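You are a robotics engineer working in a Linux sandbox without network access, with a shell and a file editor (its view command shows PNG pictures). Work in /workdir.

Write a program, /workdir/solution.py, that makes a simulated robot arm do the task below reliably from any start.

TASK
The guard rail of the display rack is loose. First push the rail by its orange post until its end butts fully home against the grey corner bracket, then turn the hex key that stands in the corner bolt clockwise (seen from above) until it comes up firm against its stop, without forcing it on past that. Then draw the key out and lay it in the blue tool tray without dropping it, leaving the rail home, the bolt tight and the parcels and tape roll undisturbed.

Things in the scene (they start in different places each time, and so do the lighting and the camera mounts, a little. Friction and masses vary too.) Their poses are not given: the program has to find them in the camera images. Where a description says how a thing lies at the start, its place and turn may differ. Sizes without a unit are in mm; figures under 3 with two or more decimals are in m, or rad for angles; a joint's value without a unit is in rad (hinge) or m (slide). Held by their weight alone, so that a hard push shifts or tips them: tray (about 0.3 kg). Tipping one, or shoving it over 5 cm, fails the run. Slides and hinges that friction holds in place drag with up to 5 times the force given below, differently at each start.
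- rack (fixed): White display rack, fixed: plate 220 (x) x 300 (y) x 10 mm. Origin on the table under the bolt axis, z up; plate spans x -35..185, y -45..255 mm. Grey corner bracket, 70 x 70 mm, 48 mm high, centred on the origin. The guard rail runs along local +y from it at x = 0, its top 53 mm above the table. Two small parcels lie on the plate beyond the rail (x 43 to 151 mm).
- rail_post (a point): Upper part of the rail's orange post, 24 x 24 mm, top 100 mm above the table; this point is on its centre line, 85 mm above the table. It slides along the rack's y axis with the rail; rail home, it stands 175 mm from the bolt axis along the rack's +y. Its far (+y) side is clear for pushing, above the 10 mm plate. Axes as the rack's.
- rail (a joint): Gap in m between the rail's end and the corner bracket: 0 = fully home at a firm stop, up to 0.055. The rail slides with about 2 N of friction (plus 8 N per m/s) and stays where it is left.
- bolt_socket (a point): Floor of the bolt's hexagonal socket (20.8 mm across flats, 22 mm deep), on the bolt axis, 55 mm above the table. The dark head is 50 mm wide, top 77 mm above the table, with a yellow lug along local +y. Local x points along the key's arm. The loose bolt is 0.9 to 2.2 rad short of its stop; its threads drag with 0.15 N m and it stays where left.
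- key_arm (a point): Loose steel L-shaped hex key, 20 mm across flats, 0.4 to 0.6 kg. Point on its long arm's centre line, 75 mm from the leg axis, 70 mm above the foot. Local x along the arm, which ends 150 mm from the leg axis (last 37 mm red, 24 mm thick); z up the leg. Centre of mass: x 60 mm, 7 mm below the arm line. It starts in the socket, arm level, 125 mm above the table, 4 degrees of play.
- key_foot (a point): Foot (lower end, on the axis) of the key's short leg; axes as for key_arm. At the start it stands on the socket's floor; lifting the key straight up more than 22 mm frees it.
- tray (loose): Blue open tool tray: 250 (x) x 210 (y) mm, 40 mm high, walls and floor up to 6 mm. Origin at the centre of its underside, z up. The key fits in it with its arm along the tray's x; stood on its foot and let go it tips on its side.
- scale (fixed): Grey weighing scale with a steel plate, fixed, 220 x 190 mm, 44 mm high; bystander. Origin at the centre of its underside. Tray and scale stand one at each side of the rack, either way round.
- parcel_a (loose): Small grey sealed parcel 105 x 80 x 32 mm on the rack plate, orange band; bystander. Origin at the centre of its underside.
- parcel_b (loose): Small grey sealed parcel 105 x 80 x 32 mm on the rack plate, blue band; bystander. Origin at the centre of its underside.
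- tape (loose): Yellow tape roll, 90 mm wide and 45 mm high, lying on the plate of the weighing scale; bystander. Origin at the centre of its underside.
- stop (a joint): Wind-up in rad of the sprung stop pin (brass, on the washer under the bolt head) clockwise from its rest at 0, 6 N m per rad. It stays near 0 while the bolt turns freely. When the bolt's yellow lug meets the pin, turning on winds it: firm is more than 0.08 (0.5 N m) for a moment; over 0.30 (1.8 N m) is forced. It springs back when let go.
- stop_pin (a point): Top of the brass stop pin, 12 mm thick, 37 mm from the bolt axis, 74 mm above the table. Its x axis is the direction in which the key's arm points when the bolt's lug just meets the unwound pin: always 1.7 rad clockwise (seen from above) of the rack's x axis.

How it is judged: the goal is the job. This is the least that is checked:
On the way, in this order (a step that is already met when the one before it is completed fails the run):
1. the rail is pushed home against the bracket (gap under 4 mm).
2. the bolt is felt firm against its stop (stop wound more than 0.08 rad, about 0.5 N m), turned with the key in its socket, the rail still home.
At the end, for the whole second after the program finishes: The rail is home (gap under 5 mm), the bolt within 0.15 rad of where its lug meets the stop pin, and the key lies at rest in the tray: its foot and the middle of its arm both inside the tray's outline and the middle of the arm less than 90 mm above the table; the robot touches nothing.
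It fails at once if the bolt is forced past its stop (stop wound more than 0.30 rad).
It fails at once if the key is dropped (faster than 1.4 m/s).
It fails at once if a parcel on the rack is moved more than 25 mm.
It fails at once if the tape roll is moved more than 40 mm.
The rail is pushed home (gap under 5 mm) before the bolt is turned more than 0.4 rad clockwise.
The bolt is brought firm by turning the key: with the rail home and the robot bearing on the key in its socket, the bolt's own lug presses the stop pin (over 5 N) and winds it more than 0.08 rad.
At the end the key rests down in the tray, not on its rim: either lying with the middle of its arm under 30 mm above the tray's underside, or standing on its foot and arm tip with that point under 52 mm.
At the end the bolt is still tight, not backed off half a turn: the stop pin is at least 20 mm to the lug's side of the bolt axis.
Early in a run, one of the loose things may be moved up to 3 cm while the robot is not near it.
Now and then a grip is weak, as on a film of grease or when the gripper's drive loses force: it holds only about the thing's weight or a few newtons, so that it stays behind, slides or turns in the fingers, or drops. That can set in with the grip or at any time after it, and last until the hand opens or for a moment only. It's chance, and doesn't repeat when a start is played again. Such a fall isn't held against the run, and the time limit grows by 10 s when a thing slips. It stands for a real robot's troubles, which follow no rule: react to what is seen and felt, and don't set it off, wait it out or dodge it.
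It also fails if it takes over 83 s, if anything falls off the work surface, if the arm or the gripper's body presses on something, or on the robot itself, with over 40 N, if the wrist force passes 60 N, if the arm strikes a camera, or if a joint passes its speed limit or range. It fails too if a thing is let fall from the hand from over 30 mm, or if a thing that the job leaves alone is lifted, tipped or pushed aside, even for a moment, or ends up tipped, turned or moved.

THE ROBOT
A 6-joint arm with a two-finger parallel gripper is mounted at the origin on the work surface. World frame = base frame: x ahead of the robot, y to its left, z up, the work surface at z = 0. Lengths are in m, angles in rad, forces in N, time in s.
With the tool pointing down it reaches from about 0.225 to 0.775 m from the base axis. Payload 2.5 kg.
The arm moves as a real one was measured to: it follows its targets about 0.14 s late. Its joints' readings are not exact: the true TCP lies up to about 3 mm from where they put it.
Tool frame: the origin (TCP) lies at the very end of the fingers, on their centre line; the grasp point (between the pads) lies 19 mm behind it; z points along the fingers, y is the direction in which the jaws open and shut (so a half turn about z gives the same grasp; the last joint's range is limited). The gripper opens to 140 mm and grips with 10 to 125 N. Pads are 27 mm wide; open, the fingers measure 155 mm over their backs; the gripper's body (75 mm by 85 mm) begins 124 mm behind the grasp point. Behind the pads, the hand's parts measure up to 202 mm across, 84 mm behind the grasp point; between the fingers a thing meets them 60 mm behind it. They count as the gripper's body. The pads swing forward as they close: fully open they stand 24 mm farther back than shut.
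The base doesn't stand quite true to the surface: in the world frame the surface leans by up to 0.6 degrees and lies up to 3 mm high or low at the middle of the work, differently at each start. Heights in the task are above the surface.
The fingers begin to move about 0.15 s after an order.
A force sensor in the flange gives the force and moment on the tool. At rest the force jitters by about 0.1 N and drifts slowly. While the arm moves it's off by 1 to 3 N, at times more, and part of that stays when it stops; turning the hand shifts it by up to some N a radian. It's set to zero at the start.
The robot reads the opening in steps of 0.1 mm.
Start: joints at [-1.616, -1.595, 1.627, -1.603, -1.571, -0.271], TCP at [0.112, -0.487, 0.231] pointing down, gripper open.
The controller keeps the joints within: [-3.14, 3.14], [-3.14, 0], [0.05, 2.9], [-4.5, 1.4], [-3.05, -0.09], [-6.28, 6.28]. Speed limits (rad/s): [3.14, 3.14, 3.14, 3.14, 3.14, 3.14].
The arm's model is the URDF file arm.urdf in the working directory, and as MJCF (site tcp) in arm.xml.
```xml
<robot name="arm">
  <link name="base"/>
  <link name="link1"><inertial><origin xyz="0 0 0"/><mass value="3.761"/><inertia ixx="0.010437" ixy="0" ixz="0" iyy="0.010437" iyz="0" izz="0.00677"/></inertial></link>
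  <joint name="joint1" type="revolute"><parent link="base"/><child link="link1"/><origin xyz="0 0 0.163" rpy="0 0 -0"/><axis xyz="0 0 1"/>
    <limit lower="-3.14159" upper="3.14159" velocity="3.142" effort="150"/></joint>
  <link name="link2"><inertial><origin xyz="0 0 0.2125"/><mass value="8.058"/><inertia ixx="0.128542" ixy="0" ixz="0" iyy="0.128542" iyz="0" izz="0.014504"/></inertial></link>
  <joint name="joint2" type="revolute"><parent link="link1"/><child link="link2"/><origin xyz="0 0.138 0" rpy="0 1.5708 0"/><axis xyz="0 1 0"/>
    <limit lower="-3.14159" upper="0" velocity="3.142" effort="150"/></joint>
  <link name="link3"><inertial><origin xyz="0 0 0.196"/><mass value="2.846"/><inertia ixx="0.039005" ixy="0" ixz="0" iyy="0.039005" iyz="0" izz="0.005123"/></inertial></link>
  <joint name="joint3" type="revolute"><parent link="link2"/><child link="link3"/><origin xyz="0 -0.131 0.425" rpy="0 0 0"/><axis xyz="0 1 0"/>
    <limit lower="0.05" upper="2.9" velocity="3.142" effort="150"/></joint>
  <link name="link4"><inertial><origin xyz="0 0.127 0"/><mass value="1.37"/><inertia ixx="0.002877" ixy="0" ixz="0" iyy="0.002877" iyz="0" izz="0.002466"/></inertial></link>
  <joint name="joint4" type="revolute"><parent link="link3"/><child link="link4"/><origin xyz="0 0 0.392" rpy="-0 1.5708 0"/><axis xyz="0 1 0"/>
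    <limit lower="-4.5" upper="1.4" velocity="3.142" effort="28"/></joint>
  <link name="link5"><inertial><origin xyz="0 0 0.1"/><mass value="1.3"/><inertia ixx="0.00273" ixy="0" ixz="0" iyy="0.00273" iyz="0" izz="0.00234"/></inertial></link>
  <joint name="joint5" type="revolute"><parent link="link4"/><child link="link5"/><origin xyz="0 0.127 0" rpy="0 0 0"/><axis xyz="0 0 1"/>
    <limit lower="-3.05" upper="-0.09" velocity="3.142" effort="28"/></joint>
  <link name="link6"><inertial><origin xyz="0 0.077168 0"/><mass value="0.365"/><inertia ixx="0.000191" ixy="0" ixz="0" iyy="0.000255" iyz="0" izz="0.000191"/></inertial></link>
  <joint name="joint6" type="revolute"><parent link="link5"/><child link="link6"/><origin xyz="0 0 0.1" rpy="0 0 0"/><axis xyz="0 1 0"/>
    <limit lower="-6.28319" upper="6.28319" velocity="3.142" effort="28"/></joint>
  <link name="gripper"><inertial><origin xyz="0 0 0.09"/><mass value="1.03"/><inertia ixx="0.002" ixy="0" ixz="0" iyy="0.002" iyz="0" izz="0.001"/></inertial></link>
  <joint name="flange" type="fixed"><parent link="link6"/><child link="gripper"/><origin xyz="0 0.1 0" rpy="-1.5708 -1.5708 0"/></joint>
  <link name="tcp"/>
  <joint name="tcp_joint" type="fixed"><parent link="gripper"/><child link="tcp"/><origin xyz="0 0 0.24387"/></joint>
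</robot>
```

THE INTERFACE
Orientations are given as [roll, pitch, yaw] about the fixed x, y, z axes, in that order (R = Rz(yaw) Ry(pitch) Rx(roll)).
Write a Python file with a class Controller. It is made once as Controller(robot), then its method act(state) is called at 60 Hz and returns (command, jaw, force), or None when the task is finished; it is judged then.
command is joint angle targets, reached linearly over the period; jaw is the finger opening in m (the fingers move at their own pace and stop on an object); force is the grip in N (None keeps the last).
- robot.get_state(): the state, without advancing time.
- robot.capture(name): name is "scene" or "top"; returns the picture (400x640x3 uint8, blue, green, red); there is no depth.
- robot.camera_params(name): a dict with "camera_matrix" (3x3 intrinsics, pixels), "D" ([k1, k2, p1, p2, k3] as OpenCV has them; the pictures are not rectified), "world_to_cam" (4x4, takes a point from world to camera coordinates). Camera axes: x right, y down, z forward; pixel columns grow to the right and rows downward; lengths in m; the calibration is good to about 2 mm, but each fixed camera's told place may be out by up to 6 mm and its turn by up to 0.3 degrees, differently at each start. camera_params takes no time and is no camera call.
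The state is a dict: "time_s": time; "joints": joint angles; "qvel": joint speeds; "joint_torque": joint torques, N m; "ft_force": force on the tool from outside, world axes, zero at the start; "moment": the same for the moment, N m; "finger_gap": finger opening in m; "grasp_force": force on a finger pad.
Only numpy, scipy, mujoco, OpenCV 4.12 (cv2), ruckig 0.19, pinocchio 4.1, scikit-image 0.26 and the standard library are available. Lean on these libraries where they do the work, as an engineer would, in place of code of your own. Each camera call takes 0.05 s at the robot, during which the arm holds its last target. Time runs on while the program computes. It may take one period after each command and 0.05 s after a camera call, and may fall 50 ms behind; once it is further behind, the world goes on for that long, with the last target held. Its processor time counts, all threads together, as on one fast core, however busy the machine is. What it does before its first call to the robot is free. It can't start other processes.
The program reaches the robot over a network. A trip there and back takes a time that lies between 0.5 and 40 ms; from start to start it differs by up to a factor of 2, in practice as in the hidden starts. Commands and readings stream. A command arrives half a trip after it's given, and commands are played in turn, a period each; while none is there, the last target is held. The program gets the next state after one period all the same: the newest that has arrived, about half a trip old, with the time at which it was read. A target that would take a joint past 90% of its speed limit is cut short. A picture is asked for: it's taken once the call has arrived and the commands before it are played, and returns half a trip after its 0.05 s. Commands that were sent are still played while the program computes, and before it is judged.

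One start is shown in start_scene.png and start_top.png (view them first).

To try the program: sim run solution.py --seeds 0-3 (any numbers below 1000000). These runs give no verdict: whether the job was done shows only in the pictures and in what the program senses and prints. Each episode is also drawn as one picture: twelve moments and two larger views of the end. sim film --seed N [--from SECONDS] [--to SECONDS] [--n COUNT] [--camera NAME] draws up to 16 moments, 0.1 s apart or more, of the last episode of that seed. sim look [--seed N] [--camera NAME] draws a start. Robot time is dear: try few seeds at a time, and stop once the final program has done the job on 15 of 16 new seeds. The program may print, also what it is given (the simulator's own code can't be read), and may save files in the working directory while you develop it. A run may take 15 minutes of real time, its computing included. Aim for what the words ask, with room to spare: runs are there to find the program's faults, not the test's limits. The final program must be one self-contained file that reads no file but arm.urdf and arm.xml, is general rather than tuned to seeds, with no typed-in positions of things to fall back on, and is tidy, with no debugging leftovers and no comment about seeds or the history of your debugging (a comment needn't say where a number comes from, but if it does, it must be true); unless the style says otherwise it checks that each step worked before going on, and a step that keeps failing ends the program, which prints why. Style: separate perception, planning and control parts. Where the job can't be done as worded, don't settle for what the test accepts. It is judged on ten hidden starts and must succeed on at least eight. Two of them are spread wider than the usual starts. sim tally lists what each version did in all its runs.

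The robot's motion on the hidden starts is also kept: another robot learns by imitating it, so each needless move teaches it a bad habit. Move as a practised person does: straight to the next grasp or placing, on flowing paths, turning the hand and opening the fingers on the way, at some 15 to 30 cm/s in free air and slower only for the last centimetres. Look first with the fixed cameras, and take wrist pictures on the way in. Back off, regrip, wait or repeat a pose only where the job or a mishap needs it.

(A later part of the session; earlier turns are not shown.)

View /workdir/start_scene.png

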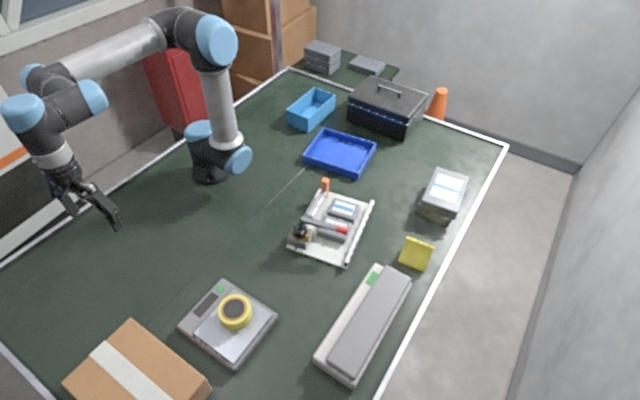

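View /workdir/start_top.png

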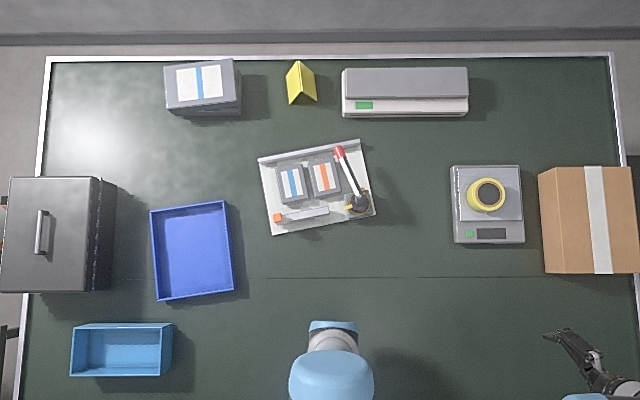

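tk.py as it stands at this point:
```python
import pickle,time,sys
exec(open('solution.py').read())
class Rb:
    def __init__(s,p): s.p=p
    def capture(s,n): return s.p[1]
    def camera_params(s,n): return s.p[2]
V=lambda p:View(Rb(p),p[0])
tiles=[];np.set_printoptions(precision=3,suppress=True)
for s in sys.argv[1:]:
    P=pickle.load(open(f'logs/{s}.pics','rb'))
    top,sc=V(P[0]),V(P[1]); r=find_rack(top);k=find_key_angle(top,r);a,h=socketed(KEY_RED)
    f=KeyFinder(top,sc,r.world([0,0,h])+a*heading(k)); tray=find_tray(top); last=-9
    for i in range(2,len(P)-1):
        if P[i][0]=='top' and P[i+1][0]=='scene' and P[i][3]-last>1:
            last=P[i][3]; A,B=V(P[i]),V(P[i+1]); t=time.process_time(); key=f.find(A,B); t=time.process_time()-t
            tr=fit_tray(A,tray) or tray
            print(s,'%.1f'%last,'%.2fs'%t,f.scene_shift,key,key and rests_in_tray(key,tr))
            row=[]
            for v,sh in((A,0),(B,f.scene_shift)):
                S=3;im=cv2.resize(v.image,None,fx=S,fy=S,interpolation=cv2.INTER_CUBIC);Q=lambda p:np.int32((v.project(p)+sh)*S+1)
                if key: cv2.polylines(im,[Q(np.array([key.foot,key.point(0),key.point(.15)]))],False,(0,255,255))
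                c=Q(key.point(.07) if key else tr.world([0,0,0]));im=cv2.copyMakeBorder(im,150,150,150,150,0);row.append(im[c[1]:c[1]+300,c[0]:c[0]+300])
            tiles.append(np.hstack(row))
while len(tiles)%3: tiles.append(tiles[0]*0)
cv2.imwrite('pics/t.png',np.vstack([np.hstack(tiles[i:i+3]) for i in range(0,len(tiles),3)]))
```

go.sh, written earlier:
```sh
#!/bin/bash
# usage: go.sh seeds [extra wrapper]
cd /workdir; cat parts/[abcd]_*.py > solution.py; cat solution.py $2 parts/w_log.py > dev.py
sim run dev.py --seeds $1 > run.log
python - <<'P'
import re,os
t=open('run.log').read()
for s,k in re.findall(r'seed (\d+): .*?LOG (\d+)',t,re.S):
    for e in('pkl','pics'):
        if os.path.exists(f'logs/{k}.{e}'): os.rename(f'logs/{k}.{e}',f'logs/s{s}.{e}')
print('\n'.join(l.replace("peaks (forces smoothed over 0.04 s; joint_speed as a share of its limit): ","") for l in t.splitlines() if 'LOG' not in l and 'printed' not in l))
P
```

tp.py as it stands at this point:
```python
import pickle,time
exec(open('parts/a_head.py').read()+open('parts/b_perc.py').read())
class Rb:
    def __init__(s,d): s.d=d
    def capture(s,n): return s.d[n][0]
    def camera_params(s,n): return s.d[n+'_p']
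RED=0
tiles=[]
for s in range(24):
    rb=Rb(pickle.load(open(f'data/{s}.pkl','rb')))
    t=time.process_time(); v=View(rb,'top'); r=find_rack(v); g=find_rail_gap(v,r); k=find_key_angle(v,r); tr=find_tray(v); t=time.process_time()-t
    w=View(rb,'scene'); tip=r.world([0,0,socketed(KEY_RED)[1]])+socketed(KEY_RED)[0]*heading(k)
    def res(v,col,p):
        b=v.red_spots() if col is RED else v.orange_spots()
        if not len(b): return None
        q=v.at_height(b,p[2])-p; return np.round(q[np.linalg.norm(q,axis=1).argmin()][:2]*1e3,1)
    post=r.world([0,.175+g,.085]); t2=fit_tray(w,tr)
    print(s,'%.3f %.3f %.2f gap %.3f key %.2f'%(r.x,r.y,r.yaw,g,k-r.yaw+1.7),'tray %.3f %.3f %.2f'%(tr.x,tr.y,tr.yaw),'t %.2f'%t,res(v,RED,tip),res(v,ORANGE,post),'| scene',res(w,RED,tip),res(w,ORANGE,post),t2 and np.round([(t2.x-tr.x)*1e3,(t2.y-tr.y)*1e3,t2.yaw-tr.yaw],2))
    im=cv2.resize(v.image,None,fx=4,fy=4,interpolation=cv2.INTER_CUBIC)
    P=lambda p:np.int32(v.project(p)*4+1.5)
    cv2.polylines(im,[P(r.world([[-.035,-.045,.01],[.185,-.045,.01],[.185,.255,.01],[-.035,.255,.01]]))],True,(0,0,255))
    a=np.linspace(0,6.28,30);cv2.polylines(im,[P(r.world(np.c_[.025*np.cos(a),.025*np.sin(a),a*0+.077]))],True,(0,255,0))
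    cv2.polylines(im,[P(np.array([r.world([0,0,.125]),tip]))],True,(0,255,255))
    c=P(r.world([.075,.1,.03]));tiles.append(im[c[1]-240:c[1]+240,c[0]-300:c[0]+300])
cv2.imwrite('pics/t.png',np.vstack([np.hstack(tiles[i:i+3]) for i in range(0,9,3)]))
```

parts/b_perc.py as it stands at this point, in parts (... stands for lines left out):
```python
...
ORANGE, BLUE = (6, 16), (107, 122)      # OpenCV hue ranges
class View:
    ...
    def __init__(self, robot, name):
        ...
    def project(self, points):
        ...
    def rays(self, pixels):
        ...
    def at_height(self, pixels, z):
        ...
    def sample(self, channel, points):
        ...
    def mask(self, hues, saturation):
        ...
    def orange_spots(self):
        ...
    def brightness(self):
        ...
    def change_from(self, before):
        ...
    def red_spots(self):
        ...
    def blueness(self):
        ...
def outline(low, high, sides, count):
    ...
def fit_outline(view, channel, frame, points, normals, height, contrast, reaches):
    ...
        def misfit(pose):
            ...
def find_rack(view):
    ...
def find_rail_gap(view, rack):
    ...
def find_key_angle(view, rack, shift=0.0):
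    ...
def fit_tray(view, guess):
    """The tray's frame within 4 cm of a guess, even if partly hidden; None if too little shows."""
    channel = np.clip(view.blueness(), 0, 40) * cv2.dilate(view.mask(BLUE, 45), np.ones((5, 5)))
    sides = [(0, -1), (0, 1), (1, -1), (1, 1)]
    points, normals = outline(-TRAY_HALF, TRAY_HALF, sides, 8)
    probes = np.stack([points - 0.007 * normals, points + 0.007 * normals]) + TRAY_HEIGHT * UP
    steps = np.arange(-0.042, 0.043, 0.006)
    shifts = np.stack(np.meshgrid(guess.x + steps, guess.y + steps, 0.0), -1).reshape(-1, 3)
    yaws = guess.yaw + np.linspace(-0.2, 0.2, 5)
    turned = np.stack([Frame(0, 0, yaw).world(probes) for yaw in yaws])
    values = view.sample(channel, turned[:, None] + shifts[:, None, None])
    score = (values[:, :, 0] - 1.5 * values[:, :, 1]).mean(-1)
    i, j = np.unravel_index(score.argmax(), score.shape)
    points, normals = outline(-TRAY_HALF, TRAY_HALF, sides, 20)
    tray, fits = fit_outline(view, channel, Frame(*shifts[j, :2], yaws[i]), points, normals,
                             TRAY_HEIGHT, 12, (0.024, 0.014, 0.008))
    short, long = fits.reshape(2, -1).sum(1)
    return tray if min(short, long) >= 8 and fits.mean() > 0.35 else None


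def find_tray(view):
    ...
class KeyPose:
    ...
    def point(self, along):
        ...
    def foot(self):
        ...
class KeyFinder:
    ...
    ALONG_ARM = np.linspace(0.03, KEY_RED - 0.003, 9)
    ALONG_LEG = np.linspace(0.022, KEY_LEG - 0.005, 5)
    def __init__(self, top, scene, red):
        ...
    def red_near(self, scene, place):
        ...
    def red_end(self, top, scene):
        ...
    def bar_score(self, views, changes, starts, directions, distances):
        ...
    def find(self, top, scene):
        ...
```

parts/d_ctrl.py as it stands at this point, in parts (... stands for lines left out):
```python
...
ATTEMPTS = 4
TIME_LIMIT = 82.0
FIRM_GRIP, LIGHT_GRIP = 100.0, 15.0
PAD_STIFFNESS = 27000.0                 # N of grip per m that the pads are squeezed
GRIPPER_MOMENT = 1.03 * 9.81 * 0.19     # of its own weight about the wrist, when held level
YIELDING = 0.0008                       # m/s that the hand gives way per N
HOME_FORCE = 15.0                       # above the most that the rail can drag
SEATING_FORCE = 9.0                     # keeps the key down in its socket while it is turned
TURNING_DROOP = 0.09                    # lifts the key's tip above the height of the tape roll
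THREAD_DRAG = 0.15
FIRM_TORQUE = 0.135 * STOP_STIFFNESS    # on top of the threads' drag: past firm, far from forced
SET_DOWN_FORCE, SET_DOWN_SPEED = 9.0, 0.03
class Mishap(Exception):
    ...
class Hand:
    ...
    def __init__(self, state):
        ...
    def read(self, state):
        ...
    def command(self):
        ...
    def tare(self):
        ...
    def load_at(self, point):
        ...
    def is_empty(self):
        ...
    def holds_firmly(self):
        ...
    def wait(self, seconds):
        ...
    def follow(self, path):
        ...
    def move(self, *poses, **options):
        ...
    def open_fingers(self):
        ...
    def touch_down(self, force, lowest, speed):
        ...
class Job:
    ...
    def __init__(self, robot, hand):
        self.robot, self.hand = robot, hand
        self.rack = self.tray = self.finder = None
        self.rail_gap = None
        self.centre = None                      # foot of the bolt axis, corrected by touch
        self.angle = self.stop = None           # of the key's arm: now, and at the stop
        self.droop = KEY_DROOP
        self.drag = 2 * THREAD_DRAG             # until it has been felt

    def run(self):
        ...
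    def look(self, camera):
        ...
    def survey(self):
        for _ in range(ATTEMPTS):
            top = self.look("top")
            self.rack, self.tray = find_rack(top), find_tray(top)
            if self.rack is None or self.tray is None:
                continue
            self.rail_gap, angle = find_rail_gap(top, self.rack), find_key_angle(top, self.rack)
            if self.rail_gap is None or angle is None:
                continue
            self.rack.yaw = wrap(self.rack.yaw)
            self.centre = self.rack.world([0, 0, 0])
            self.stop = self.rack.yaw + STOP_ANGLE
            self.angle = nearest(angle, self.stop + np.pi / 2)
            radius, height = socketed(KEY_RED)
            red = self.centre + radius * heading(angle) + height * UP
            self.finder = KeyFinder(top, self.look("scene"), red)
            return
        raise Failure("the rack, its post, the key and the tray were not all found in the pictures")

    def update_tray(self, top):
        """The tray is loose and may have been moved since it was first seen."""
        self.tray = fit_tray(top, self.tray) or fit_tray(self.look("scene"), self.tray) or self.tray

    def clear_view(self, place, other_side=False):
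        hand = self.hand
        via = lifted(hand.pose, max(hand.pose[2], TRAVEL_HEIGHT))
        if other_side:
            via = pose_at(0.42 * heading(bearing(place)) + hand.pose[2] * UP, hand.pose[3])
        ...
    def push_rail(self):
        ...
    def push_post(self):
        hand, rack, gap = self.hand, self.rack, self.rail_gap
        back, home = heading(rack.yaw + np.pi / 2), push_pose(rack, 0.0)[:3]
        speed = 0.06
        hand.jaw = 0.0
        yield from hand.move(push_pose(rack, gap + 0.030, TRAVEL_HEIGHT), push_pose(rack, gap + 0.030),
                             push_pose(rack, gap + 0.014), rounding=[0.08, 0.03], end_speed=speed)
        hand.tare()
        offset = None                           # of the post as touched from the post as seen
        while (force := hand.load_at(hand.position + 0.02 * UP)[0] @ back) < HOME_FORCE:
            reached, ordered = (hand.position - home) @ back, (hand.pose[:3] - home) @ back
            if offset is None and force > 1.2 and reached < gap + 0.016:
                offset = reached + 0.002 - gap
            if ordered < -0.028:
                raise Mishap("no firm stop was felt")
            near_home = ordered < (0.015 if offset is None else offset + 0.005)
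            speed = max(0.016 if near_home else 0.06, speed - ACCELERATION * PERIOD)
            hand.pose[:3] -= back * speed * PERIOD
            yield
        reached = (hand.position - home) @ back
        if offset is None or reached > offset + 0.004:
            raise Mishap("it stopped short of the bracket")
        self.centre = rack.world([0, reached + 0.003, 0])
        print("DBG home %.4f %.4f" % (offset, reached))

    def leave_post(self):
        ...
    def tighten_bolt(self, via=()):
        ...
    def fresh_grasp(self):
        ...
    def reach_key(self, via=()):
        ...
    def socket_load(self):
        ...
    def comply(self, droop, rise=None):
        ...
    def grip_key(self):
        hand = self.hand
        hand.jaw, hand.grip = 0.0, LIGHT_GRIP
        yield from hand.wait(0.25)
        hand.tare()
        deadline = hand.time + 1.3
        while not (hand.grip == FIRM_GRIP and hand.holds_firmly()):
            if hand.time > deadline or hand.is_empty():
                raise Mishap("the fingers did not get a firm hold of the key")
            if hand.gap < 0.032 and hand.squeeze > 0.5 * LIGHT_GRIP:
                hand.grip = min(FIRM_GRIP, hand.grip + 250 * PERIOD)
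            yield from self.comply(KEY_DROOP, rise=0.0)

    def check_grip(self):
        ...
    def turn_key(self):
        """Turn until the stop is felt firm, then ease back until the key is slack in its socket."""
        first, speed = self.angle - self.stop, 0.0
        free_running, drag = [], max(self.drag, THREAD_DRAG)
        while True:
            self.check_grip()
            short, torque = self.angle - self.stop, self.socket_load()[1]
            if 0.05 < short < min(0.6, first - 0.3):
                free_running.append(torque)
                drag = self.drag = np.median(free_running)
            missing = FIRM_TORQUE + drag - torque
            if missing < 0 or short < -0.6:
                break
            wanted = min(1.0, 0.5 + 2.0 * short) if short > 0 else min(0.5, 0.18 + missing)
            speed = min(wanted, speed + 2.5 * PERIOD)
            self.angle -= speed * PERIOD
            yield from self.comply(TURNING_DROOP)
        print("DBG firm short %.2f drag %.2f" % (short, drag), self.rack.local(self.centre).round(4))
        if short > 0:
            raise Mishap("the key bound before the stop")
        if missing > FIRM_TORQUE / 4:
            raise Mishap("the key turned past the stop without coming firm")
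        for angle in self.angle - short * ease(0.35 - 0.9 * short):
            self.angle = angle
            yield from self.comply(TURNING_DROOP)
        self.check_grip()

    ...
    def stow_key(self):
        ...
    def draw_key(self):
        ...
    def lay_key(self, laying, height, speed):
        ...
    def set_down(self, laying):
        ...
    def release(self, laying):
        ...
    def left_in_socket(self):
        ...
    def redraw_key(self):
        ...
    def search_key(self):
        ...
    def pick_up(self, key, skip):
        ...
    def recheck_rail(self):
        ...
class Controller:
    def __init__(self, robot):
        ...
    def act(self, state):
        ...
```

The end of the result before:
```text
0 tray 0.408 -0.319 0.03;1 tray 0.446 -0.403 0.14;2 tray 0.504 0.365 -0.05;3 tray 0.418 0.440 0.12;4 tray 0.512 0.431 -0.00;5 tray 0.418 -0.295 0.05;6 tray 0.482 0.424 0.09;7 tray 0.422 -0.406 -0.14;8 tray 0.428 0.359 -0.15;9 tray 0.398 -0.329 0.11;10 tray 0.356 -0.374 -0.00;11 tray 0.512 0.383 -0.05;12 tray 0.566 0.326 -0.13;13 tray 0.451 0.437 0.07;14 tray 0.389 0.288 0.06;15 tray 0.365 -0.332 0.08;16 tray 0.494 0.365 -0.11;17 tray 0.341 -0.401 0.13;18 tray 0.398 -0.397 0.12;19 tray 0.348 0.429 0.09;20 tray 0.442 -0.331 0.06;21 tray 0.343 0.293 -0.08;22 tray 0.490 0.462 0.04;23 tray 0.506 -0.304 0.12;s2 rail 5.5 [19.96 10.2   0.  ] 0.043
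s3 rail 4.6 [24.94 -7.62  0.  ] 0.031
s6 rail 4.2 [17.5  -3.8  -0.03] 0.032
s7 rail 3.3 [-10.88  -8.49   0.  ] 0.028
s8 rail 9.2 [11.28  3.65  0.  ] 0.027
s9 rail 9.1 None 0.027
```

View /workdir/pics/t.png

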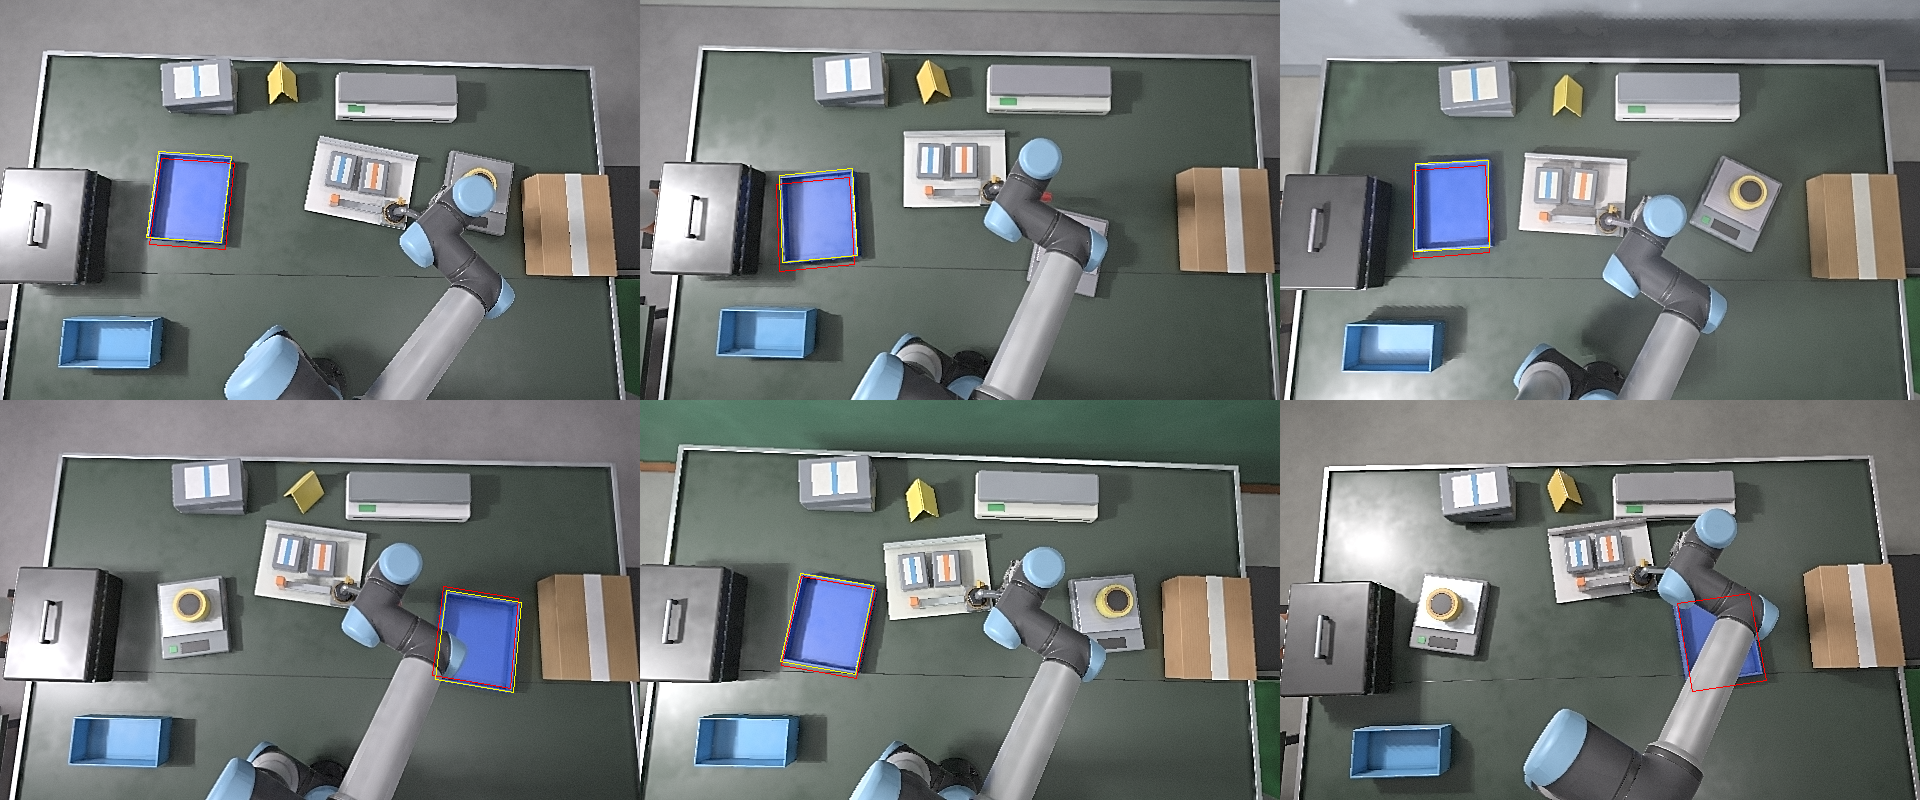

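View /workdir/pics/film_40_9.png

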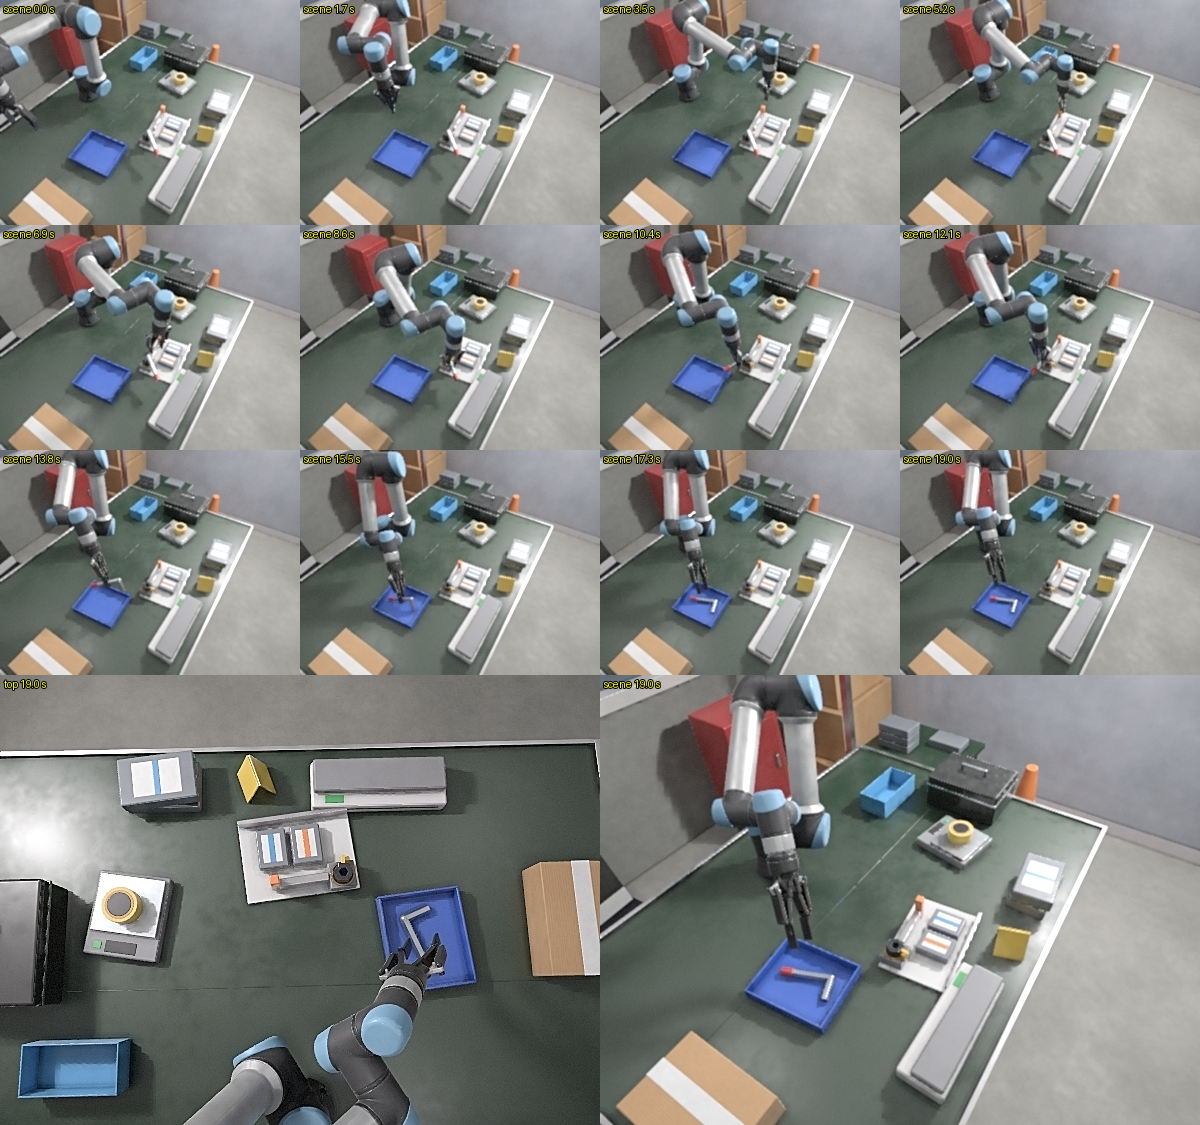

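```bash
cd /workdir; cat > sub.py <<'E'
def sub(p,*pairs):
    t=open(p).read()
    for a,b in pairs:
        assert t.count(a)==1,(t.count(a),a)
        t=t.replace(a,b)
    open(p,'w').write(t)
E
python - <<'E'
from sub import sub
sub('parts/b_perc.py',("min(short, long) >= 8 and fits.mean() > 0.35","min(short, long) >= 10 and fits.mean() > 0.45"))
sub('parts/d_ctrl.py',
('''            self.finder = KeyFinder(top, self.look("scene"), red)
''','''            scene = self.look("scene")
            self.finder = KeyFinder(top, scene, red)
            in_scene = fit_tray(scene, self.tray) or self.tray
            self.scene_error = np.array([in_scene.x - self.tray.x, in_scene.y - self.tray.y])
'''),
('''        self.tray = fit_tray(top, self.tray) or fit_tray(self.look("scene"), self.tray) or self.tray
''','''        tray = fit_tray(top, self.tray)
        if tray is None:
            dx, dy = self.scene_error
            tray = fit_tray(self.look("scene"), Frame(self.tray.x + dx, self.tray.y + dy, self.tray.yaw))
            tray = tray and Frame(tray.x - dx, tray.y - dy, tray.yaw)
        self.tray = tray or self.tray
'''),
("        self.rail_gap = None\n","        self.rail_gap = None\n        self.scene_error = None                 # of the tray as the scene camera places it\n"),
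("            self.rack.yaw = wrap(self.rack.yaw)\n",""),
('''        while (force := hand.load_at(hand.position + 0.02 * UP)[0] @ back) < HOME_FORCE:
            reached''','''        while True:
            force = hand.load_at(hand.position + 0.02 * UP)[0] @ back
            reached'''),
('''            speed = max(0.016 if''','''            if force > (HOME_FORCE if near_home else 1.4 * HOME_FORCE):
                break
            speed = max(0.016 if'''),
("        reached = (hand.position - home) @ back\n        if offset is None or","        if offset is None or"),
('''        yield from hand.wait(0.25)
        hand.tare()
''','''        yield from hand.wait(0.25)
        self.drag += hand.zero[5]
        hand.tare()
        self.drag -= hand.zero[5]               # it was felt against the previous zero
'''),
("        self.drag = 2 * THREAD_DRAG             # until it has been felt\n","        self.drag = THREAD_DRAG                 # of the bolt's threads, as last felt\n"),
)
E
cat > parts/x_wrong.py <<'E'

_lay=Job.lay_key; _n=[0]
def _l(s,laying,height,speed):
    _n[0]+=1
    if _n[0]>1: return (yield from _lay(s,laying,height,speed))
    mode=int(abs(s.robot.camera_params('top')['world_to_cam'][0,0])*1e8); t=s.tray
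    mode=MODES[round(s.rack.x*1000)]
    if mode=='table': p=s.rack.world([-.15,.1,0]); f=Frame(p[0],p[1],1.0)
    if mode=='stand': p=s.rack.world([-.13,-.02,0]); f=Frame(p[0],p[1],-1.3)
    if mode=='edge': p=s.rack.world([-.075,.12,0]); f=Frame(p[0],p[1],s.rack.yaw+1.35)
    if mode=='rim': p=t.world([0,-.085*np.sign(t.y),0]); f=Frame(p[0],p[1],t.yaw+1.1)
    l=leaning_laying(f,s.angle); l.red=laying.red+1; l.margin=.06
    if mode!='rim': l.pose[2]-=.006
    if mode=='stand': l.pose[4]=0; l.lean=l.lean*0; l.pose[2]+=.004
    if mode=='edge': l.pose[4]*=.8
    print('MODE',mode)
    yield from _lay(s,l,height,speed)
Job.lay_key=_l
class _M(dict):
    def __missing__(s,k): return s[min(s,key=lambda q:abs(q-k))]
MODES=_M({587:'table',495:'stand',503:'rim',578:'edge'})
E
./go.sh 10-12 parts/x_wrong.py;  python tk.py s10 s11 s12 | cut -c1-20
```

View /workdir/pics/t.png

```text
seed 10: stopped at 24.52 s: the force at the wrist passed 60 N (24.52 s, 0.06 s of it while the program computed)
  {'wrist_N': 61.54, 'joint_speed': 0.35}
    DBG home 0.0018 -0.0013
    DBG firm short -0.48 drag 0.08 [ 0.0031  0.0004 -0.0019]
    MODE table
    DBG touch 0.0264 of 0.0260 True
    Key: it is not clear that it lies in the tray
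    DBG key KeyPose(red=array([ 0.41562634, -0.04927808,  0.008     ]), arm=array([-0.80802751, -0.58914476,  0.        ]), leg=array([-0.57782451,  0.79250149, -0.19509032]))
seed 11: ran (32.67 s, 0.07 s of it while the program computed)
  {'wrist_N': 41.81, 'joint_speed': 0.4}
    DBG home 0.0029 0.0008
    DBG firm short -0.46 drag 0.24 [ 0.0094  0.0034 -0.0018]
    MODE stand
    DBG touch 0.0253 of 0.0300 True
    Key: it is not clear that it lies in the tray
    DBG key KeyPose(red=array([ 0.36340126, -0.16396907,  0.024     ]), arm=array([ 0.23607798, -0.89029239, -0.38941834]), leg=array([-0.28646752,  0.3191732 , -0.90336307]))
    DBG touch 0.0337 of 0.0320 True
    Done: rail home, bolt firm, key in the tray.
seed 12: ran (23.19 s, 0.13 s of it while the program computed)
  {'wrist_N': 28.89, 'joint_speed': 0.32}
    DBG home -0.0017 -0.0044
    DBG firm short -0.44 drag 0.37 [ 0.0003 -0.0063 -0.0014]
    MODE rim
    DBG touch 0.0459 of 0.0320 True
    DBG seat 0.0411 True
    Key: it is not clear that it lies in the tray
    DBG key KeyPose(red=array([0.53057687, 0.24599239, 0.01      ]), arm=array([-0.78999223, -0.61311685,  0.        ]), leg=array([-6.13116852e-01,  7.89992231e-01,  1.22464680e-16]))
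    Done: rail home, bolt firm, key in the tray.
seed 10 drawn, picture: /workdir/pics/film_43_10.png
seed 11 drawn, picture: /workdir/pics/film_43_11.png
seed 12 drawn, picture: /workdir/pics/film_43_12.png
3 run
Traceback (most recent call last):
  File "/workdir/tk.py", line 10, in <module>
    P=pickle.load(open(f'logs/{s}.pics','rb'))
                  ~~~~^^^^^^^^^^^^^^^^^^^^^^^
FileNotFoundError: [Errno 2] No such file or directory: 'logs/s10.pics'
```

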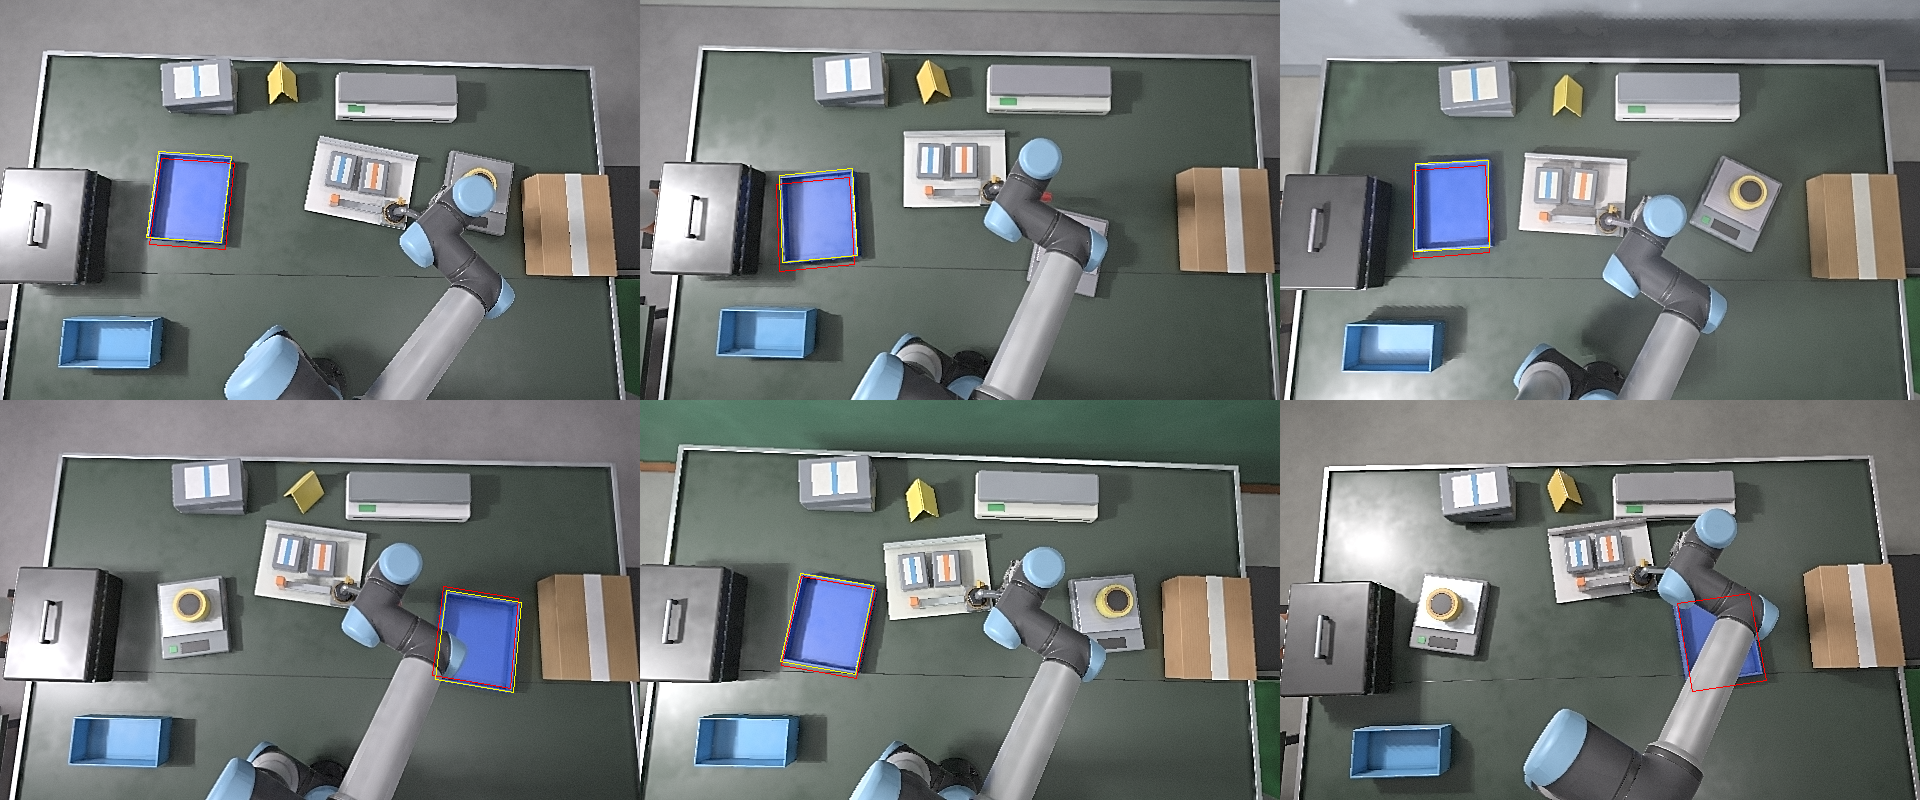

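```bash
cd /workdir; python pl.py logs/s10.pkl pics/p1.png 22 25; python pl.py logs/s11.pkl pics/p2.png 21 33; python tk.py s11 s12 | cut -c1-20
```

View /workdir/pics/p1.png

View /workdir/pics/p2.png

View /workdir/pics/t.png

```text
s11 11.7 0.02s [-0.9
s11 19.6 0.09s [-0.9
s12 11.7 0.01s [-0.1
s12 21.7 0.07s [-0.1
```

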